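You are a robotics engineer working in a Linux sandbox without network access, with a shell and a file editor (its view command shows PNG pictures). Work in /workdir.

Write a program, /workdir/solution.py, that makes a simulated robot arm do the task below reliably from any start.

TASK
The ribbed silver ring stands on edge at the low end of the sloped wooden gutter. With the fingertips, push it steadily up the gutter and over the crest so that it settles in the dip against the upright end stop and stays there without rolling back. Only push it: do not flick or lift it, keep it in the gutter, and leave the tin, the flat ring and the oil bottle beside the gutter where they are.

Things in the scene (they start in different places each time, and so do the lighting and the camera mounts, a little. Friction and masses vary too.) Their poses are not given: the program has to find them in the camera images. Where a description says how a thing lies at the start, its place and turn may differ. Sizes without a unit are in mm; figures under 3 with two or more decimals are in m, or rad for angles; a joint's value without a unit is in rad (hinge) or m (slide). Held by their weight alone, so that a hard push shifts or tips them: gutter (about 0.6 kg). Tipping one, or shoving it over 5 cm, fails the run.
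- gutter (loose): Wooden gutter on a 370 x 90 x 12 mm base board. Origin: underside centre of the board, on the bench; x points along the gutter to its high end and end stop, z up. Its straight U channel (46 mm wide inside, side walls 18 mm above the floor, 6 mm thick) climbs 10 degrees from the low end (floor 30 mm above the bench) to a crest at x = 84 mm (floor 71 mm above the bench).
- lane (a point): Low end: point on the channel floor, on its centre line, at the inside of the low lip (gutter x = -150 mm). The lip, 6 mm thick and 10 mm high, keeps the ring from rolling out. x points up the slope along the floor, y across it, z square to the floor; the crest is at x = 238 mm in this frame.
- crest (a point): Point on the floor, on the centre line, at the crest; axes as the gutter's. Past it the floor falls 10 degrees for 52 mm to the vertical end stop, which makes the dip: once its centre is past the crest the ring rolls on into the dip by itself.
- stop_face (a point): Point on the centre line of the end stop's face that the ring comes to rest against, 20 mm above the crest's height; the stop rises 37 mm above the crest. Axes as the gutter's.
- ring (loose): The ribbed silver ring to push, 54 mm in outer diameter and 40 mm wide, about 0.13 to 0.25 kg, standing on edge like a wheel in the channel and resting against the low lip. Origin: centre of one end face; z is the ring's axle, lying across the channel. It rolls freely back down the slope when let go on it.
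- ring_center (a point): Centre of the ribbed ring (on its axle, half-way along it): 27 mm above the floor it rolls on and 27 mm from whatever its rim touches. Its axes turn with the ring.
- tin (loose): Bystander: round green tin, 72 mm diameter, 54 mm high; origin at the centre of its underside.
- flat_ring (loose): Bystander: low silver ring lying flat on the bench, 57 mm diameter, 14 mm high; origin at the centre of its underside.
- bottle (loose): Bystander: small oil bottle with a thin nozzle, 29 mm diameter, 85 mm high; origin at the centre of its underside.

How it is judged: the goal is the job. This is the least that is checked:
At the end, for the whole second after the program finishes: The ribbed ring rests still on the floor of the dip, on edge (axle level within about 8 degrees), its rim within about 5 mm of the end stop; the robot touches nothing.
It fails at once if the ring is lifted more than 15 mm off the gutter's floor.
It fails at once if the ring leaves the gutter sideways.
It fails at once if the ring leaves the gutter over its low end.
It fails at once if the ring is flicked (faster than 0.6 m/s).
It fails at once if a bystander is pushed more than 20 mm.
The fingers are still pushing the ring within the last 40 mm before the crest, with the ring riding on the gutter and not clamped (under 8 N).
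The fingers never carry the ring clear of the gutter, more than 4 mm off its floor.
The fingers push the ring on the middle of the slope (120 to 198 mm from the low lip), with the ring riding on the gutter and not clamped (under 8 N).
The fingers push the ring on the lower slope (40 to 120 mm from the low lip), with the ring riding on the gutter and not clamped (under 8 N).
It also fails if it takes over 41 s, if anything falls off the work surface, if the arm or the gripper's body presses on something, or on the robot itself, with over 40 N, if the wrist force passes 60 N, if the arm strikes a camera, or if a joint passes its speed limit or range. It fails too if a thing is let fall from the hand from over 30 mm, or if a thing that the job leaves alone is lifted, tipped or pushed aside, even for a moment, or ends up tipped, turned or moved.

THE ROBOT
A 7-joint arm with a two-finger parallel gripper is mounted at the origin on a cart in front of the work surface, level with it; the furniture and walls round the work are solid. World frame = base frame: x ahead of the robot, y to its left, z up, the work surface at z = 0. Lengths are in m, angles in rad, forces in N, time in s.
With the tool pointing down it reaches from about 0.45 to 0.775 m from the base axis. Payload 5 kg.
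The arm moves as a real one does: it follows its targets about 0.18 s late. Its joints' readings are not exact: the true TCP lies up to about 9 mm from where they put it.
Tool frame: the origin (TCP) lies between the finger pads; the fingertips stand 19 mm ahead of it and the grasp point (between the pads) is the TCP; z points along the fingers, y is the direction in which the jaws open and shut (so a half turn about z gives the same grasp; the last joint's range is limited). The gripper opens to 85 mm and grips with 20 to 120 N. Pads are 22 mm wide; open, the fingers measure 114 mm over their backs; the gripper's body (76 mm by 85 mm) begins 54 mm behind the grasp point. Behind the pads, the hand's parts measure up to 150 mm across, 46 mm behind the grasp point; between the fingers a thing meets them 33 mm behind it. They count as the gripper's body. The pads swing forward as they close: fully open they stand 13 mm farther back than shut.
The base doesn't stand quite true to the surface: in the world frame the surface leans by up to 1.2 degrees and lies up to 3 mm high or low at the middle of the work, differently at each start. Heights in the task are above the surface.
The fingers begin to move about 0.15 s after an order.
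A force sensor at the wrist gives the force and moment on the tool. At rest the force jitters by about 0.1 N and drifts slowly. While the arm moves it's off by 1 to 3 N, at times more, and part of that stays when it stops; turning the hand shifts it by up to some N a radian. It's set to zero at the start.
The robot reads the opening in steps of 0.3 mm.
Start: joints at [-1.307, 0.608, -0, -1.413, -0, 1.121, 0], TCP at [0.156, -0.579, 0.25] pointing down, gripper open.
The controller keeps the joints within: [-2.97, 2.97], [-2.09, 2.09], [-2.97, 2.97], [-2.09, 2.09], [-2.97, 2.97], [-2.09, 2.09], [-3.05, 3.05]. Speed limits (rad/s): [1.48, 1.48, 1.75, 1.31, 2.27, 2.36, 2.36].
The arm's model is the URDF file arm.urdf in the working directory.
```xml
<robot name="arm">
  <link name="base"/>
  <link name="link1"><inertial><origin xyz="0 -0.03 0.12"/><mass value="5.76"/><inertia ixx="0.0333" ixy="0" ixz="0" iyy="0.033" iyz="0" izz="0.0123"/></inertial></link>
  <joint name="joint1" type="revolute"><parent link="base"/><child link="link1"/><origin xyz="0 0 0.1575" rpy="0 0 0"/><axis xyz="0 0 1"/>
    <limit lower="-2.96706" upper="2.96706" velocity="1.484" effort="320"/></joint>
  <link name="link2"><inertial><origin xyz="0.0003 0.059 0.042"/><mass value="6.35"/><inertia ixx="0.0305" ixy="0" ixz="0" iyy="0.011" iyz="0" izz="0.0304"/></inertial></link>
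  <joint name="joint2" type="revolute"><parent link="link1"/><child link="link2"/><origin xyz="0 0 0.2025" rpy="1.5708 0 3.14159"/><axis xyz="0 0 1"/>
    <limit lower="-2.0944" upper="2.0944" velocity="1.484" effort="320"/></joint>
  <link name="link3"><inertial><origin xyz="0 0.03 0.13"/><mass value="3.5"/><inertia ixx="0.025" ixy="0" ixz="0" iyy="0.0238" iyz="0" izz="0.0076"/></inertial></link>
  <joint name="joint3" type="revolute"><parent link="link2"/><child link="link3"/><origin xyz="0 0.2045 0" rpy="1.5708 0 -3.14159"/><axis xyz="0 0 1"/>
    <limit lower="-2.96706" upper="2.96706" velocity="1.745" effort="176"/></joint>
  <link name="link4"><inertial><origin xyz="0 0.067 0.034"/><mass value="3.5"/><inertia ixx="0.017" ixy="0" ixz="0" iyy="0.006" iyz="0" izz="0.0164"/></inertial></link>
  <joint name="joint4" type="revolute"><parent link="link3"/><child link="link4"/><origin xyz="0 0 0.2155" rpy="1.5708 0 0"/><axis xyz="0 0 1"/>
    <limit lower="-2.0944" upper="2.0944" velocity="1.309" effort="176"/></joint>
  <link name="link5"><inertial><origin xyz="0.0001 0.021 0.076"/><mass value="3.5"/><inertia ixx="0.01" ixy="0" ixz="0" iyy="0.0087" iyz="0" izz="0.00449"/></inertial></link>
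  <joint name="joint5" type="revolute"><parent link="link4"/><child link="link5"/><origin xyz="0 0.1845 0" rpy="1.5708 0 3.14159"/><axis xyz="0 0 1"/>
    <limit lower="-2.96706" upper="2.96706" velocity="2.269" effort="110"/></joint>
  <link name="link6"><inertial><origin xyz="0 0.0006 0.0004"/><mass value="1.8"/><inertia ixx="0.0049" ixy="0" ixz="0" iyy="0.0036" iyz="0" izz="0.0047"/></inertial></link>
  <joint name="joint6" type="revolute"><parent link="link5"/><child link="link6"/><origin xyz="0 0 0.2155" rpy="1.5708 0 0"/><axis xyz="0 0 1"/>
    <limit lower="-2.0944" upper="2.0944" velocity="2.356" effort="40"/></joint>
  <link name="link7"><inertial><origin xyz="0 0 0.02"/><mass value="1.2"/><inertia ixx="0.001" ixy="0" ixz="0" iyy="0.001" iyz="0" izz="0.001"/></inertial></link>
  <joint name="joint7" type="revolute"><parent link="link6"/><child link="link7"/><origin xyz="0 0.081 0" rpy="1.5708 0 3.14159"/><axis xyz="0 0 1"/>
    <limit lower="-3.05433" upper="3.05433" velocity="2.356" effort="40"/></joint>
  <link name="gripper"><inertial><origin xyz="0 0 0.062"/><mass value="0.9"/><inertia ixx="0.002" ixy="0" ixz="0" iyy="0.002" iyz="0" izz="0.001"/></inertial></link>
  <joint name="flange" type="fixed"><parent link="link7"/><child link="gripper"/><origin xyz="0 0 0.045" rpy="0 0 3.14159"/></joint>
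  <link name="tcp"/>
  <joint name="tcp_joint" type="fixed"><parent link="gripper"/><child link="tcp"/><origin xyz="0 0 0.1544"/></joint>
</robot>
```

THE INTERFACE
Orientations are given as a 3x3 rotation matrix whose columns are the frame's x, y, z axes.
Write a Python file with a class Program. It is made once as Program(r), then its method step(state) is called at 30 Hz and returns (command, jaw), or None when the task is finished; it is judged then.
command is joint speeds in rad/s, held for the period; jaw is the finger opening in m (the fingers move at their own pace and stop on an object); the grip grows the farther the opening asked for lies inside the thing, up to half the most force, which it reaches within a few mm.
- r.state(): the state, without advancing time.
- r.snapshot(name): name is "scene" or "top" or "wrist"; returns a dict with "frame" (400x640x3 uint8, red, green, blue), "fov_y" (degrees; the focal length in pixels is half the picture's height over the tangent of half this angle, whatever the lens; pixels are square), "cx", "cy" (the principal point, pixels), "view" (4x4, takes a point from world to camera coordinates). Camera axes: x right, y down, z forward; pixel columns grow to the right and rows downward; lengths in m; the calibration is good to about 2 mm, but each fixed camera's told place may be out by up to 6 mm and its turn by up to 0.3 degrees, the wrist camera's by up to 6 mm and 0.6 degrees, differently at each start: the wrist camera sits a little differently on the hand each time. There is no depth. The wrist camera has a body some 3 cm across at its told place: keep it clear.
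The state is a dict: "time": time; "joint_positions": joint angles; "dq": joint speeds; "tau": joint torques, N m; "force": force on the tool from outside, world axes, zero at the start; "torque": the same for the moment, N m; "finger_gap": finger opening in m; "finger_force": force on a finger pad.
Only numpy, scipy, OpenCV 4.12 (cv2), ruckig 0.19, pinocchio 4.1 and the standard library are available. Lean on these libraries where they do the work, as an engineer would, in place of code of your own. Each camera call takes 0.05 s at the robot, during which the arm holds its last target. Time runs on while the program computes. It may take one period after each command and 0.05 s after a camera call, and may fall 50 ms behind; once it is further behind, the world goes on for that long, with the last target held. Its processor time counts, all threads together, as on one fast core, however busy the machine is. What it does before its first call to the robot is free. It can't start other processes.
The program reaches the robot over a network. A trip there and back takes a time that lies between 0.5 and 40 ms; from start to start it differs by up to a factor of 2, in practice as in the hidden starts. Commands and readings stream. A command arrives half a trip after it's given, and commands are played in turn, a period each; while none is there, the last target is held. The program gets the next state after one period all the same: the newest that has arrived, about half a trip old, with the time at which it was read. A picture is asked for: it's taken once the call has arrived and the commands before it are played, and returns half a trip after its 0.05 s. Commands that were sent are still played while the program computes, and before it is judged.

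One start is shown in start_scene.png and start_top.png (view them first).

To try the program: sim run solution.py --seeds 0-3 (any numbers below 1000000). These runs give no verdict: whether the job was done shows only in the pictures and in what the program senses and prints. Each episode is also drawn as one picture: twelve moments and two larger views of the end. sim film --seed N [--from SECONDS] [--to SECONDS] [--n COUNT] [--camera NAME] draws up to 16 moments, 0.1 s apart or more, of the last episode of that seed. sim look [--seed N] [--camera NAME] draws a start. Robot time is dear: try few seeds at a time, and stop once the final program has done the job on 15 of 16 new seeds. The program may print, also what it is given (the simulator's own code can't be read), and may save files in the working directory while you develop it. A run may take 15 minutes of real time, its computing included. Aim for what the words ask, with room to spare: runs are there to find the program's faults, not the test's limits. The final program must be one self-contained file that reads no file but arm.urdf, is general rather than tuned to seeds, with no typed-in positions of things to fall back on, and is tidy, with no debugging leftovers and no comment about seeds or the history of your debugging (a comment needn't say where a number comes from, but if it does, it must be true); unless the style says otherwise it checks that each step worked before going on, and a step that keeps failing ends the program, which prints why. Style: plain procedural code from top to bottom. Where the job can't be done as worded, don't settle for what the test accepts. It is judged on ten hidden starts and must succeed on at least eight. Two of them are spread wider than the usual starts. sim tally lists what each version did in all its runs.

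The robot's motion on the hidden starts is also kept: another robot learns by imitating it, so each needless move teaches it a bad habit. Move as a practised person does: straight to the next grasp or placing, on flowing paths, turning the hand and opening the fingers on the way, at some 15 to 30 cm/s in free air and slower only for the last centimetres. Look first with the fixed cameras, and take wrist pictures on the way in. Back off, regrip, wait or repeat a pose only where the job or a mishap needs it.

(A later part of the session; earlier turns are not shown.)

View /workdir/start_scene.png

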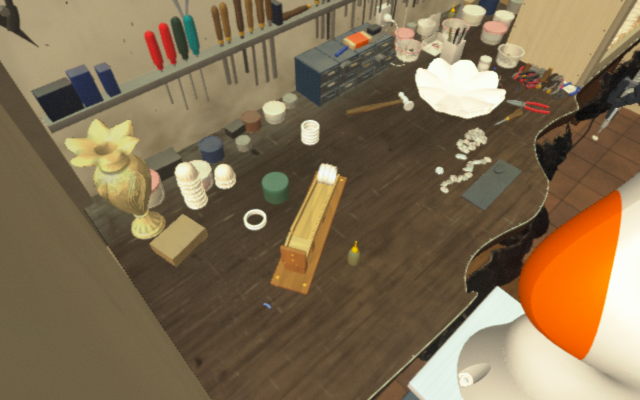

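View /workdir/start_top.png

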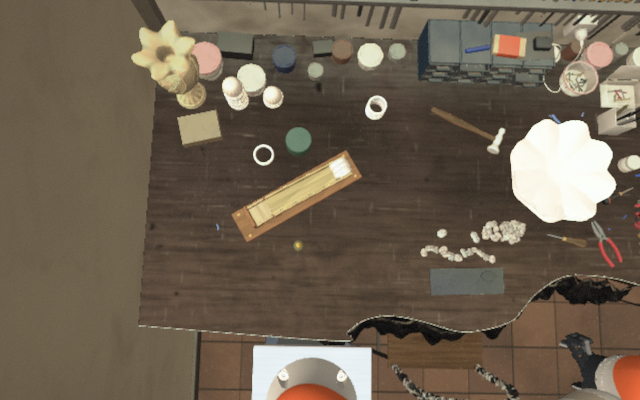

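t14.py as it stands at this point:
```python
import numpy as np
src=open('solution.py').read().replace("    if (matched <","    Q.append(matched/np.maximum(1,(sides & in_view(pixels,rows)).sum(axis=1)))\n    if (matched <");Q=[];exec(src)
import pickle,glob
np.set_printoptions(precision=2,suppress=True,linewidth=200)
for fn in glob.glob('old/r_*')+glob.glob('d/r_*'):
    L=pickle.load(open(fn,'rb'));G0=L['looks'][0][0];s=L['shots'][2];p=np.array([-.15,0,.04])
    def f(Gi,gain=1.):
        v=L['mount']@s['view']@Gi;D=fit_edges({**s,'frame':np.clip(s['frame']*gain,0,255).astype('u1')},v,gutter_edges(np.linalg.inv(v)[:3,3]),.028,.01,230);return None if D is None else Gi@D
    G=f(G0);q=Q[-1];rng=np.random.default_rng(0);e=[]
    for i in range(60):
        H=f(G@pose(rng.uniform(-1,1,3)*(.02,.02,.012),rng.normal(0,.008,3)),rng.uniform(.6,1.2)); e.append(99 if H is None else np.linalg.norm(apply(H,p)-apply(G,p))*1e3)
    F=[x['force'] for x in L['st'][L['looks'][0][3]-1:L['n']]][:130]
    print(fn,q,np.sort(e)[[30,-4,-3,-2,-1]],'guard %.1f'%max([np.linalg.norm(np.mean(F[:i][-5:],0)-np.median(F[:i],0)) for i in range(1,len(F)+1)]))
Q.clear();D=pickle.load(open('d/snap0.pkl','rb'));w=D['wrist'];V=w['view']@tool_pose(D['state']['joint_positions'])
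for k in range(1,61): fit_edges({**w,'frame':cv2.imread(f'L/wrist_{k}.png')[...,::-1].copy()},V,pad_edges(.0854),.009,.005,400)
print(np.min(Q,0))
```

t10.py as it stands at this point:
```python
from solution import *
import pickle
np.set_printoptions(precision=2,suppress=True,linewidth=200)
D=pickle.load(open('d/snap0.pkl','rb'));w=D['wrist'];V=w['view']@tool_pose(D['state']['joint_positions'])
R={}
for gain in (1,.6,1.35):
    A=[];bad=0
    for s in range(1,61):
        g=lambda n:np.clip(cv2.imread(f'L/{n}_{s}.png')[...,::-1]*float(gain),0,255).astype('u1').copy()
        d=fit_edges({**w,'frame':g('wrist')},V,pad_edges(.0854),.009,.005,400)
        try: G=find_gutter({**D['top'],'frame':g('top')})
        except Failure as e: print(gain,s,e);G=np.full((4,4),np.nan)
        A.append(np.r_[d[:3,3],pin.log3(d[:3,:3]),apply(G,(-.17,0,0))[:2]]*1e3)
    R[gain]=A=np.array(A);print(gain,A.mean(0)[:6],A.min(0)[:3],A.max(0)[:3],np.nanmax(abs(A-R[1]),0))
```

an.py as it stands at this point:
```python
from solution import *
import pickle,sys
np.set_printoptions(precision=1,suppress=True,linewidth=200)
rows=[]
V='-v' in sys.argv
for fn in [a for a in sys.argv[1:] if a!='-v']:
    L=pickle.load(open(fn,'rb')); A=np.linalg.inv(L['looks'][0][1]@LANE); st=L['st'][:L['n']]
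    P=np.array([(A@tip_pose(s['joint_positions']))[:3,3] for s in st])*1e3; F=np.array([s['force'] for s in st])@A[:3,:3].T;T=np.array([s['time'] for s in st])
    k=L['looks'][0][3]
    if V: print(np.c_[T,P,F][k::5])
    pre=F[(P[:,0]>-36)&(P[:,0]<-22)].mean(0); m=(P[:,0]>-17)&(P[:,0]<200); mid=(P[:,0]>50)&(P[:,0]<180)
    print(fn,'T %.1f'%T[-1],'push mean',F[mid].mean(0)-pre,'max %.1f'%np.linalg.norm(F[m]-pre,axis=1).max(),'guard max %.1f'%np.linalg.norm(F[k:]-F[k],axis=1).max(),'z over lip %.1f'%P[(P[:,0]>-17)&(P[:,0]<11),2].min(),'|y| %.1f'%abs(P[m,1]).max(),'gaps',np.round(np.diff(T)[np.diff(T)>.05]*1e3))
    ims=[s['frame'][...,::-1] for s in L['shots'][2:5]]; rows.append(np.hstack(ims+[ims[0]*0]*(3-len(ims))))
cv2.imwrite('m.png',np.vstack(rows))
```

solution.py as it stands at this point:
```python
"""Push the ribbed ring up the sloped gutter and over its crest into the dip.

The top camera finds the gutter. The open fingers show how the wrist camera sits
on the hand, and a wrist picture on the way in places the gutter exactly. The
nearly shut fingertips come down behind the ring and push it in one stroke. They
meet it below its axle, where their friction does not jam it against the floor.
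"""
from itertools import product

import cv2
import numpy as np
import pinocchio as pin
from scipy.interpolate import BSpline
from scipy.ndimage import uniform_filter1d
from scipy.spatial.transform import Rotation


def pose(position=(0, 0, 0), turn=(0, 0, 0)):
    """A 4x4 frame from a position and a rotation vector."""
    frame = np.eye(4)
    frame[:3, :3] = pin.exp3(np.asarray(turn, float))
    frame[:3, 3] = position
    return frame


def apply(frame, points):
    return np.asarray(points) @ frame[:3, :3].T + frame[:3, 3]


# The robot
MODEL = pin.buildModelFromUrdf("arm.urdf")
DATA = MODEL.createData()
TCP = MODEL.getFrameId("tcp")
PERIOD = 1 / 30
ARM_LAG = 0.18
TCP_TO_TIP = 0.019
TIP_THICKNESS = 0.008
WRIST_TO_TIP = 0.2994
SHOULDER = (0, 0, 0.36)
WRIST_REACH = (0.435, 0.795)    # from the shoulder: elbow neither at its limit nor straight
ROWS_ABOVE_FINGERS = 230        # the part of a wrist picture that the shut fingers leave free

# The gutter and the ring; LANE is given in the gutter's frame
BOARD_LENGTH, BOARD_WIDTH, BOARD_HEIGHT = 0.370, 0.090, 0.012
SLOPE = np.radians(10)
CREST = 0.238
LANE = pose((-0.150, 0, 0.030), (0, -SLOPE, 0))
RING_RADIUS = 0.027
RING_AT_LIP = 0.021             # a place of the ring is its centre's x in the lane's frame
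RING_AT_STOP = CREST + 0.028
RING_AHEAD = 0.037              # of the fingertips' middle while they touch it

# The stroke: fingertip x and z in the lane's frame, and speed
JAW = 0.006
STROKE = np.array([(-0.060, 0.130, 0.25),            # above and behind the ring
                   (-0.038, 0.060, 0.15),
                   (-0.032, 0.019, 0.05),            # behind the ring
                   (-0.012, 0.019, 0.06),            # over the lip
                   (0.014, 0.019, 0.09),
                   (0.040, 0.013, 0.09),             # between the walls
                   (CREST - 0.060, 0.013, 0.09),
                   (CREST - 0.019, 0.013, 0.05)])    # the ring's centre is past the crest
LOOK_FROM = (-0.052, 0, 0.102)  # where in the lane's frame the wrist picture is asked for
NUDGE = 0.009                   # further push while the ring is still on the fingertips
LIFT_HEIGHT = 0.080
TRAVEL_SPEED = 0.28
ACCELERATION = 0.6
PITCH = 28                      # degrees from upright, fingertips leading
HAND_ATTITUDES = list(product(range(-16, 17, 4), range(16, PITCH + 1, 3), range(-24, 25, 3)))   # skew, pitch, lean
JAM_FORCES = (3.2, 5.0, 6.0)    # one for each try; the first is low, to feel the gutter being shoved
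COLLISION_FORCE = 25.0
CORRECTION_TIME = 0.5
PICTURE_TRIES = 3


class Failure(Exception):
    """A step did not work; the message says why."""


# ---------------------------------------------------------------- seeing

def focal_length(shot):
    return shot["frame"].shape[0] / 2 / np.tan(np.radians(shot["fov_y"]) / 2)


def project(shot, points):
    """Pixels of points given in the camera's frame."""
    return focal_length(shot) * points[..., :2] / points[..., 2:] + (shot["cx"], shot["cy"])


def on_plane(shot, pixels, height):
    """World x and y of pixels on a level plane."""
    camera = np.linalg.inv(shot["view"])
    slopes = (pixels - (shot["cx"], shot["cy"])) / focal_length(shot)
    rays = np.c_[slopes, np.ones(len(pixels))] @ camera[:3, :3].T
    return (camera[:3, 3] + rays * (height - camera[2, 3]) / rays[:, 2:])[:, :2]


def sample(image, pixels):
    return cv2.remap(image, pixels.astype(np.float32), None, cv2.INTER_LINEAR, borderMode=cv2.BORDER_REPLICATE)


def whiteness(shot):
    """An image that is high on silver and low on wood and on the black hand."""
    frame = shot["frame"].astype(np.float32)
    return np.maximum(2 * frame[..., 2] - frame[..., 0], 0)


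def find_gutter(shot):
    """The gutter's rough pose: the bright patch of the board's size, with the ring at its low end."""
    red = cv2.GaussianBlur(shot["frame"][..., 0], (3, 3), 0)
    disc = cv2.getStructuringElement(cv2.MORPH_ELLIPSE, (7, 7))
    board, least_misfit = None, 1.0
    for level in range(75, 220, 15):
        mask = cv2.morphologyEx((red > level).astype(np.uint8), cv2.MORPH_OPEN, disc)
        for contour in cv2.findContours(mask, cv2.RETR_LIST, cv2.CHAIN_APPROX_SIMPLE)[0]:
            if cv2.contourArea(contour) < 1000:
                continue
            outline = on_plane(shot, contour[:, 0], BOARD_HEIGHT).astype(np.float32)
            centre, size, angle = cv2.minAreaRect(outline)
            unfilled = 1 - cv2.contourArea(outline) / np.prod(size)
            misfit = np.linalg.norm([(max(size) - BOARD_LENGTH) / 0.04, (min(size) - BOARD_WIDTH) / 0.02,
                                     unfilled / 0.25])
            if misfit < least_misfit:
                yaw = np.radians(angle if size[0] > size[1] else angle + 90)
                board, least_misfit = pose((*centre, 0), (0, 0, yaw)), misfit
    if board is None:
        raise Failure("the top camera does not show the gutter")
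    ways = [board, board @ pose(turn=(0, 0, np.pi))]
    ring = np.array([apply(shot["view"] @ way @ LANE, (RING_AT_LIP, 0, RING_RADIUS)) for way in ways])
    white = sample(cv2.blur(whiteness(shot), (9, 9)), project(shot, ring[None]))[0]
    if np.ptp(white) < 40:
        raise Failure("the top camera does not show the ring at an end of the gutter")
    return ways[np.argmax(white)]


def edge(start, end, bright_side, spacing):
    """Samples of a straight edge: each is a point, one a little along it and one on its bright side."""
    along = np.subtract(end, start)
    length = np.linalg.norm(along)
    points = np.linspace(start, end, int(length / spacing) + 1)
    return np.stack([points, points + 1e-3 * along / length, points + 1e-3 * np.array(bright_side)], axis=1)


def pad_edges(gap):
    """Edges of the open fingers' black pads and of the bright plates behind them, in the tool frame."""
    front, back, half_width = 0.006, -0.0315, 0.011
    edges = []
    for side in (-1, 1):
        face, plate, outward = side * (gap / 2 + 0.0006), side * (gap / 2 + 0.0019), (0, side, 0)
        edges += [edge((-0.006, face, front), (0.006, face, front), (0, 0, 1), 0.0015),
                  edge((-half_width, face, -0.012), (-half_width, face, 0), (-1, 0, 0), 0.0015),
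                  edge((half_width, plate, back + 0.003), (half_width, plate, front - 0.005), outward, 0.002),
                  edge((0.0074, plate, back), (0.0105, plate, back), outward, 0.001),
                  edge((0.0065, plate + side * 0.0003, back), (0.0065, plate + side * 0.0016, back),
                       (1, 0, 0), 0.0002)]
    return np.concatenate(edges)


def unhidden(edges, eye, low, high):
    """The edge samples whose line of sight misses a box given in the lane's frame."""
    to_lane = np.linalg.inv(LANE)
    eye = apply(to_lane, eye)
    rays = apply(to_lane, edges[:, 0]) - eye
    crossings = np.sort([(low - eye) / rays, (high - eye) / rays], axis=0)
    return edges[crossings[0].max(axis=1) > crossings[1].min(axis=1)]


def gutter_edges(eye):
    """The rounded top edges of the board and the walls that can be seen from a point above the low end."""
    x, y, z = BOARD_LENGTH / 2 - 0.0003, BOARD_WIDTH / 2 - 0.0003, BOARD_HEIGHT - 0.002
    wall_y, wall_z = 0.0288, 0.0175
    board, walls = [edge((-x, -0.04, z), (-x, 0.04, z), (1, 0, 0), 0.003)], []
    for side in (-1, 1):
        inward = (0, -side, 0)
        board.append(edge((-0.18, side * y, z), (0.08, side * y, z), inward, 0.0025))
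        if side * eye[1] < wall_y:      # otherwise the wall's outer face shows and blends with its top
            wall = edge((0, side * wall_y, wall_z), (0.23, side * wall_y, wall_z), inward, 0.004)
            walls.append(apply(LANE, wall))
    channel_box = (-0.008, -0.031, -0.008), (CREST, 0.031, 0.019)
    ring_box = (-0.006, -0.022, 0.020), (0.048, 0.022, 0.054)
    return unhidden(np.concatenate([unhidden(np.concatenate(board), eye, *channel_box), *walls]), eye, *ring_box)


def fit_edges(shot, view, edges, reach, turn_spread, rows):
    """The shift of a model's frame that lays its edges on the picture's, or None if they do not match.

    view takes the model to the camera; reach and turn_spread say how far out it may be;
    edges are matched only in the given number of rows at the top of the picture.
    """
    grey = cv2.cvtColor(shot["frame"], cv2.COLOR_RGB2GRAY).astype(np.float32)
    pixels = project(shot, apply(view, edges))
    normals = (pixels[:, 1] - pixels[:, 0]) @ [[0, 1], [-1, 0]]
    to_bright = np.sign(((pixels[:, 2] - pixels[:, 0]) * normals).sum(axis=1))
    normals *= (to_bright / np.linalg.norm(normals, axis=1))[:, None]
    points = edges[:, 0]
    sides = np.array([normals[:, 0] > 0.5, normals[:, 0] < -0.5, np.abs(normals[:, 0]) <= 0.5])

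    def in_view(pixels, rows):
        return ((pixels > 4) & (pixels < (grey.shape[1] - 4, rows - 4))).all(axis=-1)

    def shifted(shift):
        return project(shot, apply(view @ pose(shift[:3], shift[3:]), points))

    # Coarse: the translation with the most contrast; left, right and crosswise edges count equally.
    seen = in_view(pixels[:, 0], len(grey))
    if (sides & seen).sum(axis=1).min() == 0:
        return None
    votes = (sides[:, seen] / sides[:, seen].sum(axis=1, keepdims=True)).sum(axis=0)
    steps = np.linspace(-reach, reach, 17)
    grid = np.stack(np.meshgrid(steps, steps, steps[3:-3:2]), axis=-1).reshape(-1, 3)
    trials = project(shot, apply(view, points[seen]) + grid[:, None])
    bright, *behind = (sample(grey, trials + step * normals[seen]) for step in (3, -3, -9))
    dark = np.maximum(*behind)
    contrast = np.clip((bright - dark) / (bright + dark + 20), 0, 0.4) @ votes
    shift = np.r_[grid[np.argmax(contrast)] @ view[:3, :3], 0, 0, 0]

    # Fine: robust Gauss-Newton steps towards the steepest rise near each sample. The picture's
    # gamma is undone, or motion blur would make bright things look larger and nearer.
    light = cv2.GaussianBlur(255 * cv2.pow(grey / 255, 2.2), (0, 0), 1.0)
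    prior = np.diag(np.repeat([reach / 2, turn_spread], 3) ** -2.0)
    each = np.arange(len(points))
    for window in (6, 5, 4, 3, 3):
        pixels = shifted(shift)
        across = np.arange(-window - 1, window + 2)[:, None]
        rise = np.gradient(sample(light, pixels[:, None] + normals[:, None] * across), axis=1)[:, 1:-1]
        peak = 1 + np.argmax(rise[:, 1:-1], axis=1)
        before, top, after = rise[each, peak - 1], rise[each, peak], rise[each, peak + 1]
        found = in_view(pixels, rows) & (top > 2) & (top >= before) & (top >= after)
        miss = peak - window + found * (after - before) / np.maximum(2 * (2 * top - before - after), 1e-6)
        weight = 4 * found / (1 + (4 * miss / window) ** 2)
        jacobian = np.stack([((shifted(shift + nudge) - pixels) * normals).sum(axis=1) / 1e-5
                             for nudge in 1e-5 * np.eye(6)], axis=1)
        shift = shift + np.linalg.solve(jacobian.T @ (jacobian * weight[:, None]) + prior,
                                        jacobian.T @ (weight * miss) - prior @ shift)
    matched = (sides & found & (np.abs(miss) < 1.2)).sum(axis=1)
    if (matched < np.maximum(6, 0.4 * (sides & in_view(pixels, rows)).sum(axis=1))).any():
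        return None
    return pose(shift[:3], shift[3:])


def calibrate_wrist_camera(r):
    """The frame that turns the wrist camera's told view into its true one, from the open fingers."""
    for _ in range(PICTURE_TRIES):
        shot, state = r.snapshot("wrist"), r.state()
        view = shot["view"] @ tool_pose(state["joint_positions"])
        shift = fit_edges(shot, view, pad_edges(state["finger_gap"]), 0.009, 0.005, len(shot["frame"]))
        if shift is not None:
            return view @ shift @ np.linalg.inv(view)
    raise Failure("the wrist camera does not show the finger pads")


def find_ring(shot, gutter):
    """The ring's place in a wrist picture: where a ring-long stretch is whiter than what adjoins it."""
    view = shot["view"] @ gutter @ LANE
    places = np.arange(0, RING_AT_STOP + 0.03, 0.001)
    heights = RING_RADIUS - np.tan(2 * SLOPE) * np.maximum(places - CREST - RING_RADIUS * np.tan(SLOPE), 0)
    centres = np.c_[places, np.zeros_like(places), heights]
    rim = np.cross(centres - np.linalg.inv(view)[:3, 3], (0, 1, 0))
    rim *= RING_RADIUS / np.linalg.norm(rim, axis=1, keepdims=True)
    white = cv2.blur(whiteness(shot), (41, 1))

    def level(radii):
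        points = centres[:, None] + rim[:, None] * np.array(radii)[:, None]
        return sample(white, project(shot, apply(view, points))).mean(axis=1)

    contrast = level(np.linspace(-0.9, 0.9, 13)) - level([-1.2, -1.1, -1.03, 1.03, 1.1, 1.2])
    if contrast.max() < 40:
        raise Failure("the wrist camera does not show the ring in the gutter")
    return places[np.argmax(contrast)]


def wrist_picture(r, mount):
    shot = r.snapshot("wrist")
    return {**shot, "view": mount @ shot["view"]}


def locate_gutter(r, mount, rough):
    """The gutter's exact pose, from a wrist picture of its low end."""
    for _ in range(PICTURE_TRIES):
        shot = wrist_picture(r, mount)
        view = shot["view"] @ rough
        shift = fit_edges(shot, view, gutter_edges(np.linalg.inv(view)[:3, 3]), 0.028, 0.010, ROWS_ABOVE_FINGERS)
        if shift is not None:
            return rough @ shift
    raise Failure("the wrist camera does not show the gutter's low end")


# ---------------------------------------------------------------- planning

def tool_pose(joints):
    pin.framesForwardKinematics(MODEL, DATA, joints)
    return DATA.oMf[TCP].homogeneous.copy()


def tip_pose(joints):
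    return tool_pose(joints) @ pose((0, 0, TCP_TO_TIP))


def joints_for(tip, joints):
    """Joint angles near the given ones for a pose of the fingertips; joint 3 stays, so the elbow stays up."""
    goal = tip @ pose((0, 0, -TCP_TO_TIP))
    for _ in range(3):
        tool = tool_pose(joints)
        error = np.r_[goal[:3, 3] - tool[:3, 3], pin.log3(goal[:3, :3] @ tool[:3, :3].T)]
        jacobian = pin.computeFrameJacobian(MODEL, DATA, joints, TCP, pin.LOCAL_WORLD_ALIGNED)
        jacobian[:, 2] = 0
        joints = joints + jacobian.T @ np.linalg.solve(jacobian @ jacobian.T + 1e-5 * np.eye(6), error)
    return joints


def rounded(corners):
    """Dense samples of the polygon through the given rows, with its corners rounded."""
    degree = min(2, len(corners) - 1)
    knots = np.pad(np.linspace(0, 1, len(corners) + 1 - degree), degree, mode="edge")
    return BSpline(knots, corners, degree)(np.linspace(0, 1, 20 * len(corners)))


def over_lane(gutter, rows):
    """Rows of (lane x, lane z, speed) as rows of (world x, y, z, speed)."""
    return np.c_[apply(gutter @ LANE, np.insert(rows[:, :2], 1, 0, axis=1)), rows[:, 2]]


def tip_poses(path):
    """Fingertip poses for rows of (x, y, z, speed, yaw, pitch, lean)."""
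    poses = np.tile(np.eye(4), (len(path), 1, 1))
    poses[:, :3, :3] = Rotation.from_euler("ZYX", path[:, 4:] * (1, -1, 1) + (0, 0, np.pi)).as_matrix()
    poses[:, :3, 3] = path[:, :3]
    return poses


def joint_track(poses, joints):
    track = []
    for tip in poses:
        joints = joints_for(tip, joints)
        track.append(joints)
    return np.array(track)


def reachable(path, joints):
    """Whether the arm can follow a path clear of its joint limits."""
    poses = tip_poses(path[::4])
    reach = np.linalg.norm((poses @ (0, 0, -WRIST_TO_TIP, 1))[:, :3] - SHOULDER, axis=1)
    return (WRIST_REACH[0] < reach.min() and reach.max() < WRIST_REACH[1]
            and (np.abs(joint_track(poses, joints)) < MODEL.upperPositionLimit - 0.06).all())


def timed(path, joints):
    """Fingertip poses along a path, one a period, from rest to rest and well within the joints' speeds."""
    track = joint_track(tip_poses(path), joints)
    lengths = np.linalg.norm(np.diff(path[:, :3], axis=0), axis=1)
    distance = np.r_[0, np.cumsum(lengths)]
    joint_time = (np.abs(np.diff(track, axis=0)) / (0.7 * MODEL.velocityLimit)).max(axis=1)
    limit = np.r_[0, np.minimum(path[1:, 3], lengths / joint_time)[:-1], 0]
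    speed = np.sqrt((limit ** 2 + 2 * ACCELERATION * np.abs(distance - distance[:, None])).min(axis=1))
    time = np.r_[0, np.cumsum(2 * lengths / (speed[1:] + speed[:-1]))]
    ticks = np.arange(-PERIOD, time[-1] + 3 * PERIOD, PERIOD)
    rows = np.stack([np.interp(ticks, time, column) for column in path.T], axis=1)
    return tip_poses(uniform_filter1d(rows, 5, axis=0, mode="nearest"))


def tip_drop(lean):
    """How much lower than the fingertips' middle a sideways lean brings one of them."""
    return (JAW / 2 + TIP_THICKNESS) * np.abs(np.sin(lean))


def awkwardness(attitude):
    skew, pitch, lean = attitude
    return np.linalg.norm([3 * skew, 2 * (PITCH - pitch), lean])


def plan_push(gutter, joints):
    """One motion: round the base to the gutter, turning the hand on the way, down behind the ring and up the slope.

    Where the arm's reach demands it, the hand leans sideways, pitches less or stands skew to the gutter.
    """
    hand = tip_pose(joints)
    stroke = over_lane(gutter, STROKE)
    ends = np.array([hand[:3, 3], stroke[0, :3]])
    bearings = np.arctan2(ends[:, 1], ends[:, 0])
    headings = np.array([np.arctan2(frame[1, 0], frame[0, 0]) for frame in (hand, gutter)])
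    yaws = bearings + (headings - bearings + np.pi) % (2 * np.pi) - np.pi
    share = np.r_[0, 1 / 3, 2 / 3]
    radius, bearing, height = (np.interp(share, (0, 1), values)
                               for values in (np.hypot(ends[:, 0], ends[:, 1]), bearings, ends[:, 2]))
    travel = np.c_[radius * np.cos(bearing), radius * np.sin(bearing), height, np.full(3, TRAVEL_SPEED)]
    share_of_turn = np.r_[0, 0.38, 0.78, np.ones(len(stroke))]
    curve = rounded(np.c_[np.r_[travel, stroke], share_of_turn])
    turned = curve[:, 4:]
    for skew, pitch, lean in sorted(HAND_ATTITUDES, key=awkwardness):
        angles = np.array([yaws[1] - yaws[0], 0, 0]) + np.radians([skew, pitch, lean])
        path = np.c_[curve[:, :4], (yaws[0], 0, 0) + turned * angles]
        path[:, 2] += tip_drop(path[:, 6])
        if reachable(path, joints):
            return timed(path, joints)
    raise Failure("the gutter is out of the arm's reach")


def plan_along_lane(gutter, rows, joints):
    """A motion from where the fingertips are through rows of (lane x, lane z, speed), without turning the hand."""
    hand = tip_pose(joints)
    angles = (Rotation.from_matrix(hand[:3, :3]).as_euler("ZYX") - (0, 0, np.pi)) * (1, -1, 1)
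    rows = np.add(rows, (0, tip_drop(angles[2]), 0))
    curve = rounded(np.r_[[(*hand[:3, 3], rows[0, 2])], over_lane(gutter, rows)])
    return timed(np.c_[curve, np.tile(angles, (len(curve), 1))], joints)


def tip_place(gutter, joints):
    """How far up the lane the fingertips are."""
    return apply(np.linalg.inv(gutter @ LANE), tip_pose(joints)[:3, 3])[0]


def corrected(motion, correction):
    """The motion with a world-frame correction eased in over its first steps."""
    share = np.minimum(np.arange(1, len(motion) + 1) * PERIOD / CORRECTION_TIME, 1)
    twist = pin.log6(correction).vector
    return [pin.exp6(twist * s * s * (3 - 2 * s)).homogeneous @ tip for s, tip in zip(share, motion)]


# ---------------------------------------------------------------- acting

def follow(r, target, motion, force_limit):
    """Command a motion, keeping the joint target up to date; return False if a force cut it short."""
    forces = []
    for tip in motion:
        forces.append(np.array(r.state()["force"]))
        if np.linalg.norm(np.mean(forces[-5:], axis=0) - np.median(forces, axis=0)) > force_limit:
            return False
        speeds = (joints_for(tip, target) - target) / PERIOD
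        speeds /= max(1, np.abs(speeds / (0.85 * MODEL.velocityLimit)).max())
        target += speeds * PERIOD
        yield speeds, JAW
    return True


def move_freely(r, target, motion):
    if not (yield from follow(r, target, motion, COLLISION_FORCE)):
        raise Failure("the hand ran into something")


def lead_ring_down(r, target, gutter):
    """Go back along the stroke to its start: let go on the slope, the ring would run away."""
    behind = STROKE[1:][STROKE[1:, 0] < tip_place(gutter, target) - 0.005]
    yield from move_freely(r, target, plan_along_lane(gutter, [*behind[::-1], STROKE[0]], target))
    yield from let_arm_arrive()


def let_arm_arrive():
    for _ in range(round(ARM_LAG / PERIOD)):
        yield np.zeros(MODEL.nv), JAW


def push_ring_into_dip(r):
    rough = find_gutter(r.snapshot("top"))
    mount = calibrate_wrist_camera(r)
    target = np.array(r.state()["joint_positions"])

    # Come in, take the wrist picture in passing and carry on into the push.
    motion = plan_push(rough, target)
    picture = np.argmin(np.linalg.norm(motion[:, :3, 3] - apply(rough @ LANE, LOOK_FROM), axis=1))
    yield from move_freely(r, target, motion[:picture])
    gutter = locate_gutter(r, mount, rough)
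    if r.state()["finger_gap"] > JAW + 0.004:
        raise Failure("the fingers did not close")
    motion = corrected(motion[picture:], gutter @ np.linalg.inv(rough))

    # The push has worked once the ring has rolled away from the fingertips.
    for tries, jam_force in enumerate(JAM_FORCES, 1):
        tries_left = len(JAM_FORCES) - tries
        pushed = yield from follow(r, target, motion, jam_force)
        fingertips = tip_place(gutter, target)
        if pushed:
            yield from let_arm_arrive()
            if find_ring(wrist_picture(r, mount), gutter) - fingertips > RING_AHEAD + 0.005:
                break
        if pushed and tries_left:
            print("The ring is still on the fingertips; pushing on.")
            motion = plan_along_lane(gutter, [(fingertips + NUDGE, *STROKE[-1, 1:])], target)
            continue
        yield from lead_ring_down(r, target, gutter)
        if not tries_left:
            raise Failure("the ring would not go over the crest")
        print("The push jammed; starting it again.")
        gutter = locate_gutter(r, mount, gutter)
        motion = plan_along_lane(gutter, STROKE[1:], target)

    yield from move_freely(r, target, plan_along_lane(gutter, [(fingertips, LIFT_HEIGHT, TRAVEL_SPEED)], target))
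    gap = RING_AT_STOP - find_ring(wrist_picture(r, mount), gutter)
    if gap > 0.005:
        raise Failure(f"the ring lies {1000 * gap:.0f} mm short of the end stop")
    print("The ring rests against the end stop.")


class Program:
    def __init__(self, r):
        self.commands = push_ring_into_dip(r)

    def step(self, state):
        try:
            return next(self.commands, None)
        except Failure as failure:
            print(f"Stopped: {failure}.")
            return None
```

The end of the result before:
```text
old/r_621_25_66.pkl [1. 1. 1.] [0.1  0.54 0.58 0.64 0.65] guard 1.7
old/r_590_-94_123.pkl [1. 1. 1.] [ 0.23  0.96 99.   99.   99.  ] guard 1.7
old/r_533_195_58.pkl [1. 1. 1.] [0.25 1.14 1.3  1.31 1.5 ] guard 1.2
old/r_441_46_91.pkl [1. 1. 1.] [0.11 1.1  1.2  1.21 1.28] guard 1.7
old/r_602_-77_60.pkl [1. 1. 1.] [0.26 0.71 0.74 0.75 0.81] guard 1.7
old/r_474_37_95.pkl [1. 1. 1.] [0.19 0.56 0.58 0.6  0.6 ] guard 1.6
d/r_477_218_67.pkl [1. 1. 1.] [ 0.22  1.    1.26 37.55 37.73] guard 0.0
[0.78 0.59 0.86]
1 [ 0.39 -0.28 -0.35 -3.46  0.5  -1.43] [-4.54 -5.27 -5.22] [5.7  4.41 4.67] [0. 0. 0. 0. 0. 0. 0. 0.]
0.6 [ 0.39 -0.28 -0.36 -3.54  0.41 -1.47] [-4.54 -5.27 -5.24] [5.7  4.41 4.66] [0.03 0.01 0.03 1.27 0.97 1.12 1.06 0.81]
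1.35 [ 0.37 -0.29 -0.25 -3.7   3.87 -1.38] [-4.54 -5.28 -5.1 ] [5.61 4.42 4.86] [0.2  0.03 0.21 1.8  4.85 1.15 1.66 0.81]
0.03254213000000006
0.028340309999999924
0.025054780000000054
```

```bash
cd /workdir; cat > t15.py <<'E'
import numpy as np
src=open('solution.py').read().replace("    if (matched <","    Q.append((matched,(sides & in_view(pixels,rows)).sum(axis=1)))\n    if (matched <");Q=[];exec(src)
import pickle,glob
np.set_printoptions(precision=0,suppress=True,linewidth=200)
for fn in glob.glob('old/r_5*')+glob.glob('d/r_*'):
    L=pickle.load(open(fn,'rb'));G0=L['looks'][0][0];s=L['shots'][2];p=np.array([-.15,0,.04])
    class R:
        def snapshot(_,n): return s
    def f(Gi):
        try: return locate_gutter(R(),L['mount'],Gi)
        except Failure: return None
    G=f(G0);rng=np.random.default_rng(0);print(fn)
    for i in range(150):
        d=rng.uniform(-1,1,3)*(.02,.02,.012);H=f(G@pose(d+p,rng.normal(0,.008,3))@pose(-p))
        if H is None: print(d*1e3,None,Q[-1])
        elif np.linalg.norm(apply(H,p)-apply(G,p))>.003: print(d*1e3,(apply(np.linalg.inv(G)@H,p)-p)*1e3,Q[-1])
E
python3 t15.py
```

```text
old/r_590_-94_123.pkl
[-12.  18.  -3.] None (array([49,  8, 27]), array([49, 46, 27]))
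[19. 19.  0.] None (array([47,  9, 27]), array([47, 36, 27]))
[ 9. 19.  2.] None (array([49, 14, 27]), array([49, 41, 27]))
[-2. 20.  9.] None (array([49,  8, 27]), array([49, 36, 27]))
old/r_533_195_58.pkl
d/r_477_218_67.pkl
[15. 12.  4.] [38. -0. -1.] (array([ 9, 33, 18]), array([14, 33, 27]))
[ 15.  16. -11.] [38. -0. -2.] (array([ 8, 33, 18]), array([14, 33, 27]))
[17. 11. -7.] None (array([ 4, 34, 18]), array([14, 34, 27]))
```

```bash
cd /workdir; python3 - <<'E'
s=open('solution.py').read()
def rep(a,b):
    global s
    assert s.count(a)==1,a
    s=s.replace(a,b)
rep("steps[3:-3:2]","steps[::2]")
rep("    seen = in_view(pixels[:, 0], len(grey))\n","    seen = in_view(pixels[:, 0], len(grey))\n    seen[::2] = False       # half the samples will do here\n")
rep("(-0.008, -0.031, -0.008), (CREST, 0.031, 0.019)","(-0.008, -0.033, -0.008), (CREST, 0.033, 0.019)")
rep("""    if (matched < np.maximum(6, 0.4 * (sides & in_view(pixels, rows)).sum(axis=1))).any():
""","""    needed = np.maximum(6, 0.4 * (sides & in_view(pixels, rows)).sum(axis=1))
    if (matched < needed).any() or np.linalg.norm(shift[:3]) > 1.4 * reach:
""")
open('solution.py','w').write(s)
E
python3 t15.py; python3 t14.py; python3 t10.py; mv d/r_* old/
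(cat solution.py; echo "TOUCH=False"; cat hook.py) > dev.py; sim run dev.py --seeds 141
# forced worst-case hand attitude
(cat solution.py; echo "TOUCH=False; HAND_ATTITUDES=[(-12,16,-24)]"; cat hook.py) > dev.py; sim run dev.py --seeds 43
# first estimate made 15 mm too low, to test the guard
(cat solution.py; echo "TOUCH=False"; cat hook.py; cat <<'E'
_l2=locate_gutter
def locate_gutter(*a):
    g=_l2(*a); return g@pose((0,0,-.015)) if len(LOG['looks'])==1 else g
E
) > dev.py; sim run dev.py --seeds 6; python3 an.py d/r_*; python3 t9.py x | tail -3
```

View /workdir/m.png

```text
old/r_590_-94_123.pkl
old/r_533_195_58.pkl
d/r_477_218_67.pkl
[15. 12.  4.] None (array([ 5, 33, 18]), array([13, 33, 27]))
[ 8. -2.  0.] None (array([ 2, 33, 18]), array([13, 33, 27]))
[ 15.  16. -11.] None (array([ 4, 34, 18]), array([13, 34, 27]))
[11. -7.  9.] None (array([ 5, 33, 18]), array([14, 33, 27]))
old/r_621_25_66.pkl [1. 1. 1.] [ 0.1   0.58  0.65  0.67 37.06] guard 1.7
old/r_590_-94_123.pkl [1. 1. 1.] [0.23 0.8  0.81 0.84 0.91] guard 1.7
old/r_533_195_58.pkl [1. 1. 1.] [0.24 1.14 1.3  1.33 1.47] guard 1.2
old/r_441_46_91.pkl [1. 1. 1.] [ 0.11  1.2   1.2   1.27 41.12] guard 1.7
old/r_602_-77_60.pkl [1. 1. 1.] [0.27 0.7  0.73 0.75 0.81] guard 1.7
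old/r_474_37_95.pkl [1. 1. 1.] [0.2  0.56 0.58 0.6  0.6 ] guard 1.6
d/r_477_218_67.pkl [1. 1. 1.] [ 0.2   1.23 37.62 37.72 99.  ] guard 0.0
[0.81 0.62 0.86]
1 [ 0.39 -0.28 -0.35 -3.49  0.48 -1.45] [-4.53 -5.27 -5.21] [5.7  4.42 4.66] [0. 0. 0. 0. 0. 0. 0. 0.]
0.6 [ 0.39 -0.28 -0.36 -3.59  0.39 -1.5 ] [-4.52 -5.27 -5.23] [5.7  4.42 4.66] [0.03 0.01 0.05 1.08 0.97 0.97 1.06 0.81]
1.35 [ 0.36 -0.29 -0.25 -3.73  3.85 -1.39] [-4.53 -5.28 -5.1 ] [5.61 4.42 4.91] [0.21 0.05 0.24 1.72 4.86 1.57 1.66 0.81]
seed 141: ran (9.45 s)
  peaks (forces smoothed over 0.04 s; joint_speed as a share of its limit): {'wrist_N': 2.02, 'joint_speed': 0.46}
  printed:
    look t=3.02 shift [ 4.3 -9.6  4.2] [-0.43 -0.23 -0.49]
    ring 272; ring 272; The ring rests against the end stop.
    d/r_477_218_67.pkl
seed 141 drawn, picture: /workdir/pics/film_20_141.png
1 run
seed 43: ran (1.42 s)
  peaks (forces smoothed over 0.04 s; joint_speed as a share of its limit): {'wrist_N': 0.04, 'joint_speed': 0.0}
  printed:
    FAIL the gutter is out of the arm's reach
    d/r_516_-143_114.pkl
1 run
seed 6: ran (14.15 s)
  peaks (forces smoothed over 0.04 s; joint_speed as a share of its limit): {'wrist_N': 2.14, 'joint_speed': 0.7}
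  printed:
    look t=2.54 shift [-5.5 -6.6  4.4] [ 0.67  0.37 -0.86]
    ring 254; The ring is still on the fingertips; pushing on.
    ring 263; The ring is still on the fingertips; pushing on.
    ring 274; FAIL the ring would not go over the crest
    d/r_546_37_81.pkl
seed 6 drawn, picture: /workdir/pics/film_22_6.png
1 run
d/r_477_218_67.pkl T 8.1 push mean [-0.8 -0.1  0.6] max 2.5 guard max 5.4 z over lip 21.2 |y| 0.1 gaps [158.  92. 100.]
d/r_602_-77_60.pkl sp 66.62 x -168.4 dz -1.4 -1.5 | 
ld/r_621_25_66.pkl sp 66.51 x -167.9 dz -0.0 -0.3 | 
d/r_477_218_67.pkl sp 66.69 x -168.4 dz 0.0 0.0 | 
Traceback (most recent call last):
  File "/workdir/an.py", line 7, in <module>
    L=pickle.load(open(fn,'rb')); A=np.linalg.inv(L['looks'][0][1]@LANE); st=L['st'][:L['n']]
                                                  ~~~~~~~~~~^^^
IndexError: list index out of range
Traceback (most recent call last):
  File "/workdir/t9.py", line 21, in <module>
    L=pickle.load(open(fn,'rb'));G0=L['looks'][0][0];s=L['shots'][2];v=L['mount']@s['view']@G0;print(fn[-18:],end=' ')
                                    ~~~~~~~~~~^^^
IndexError: list index out of range
```

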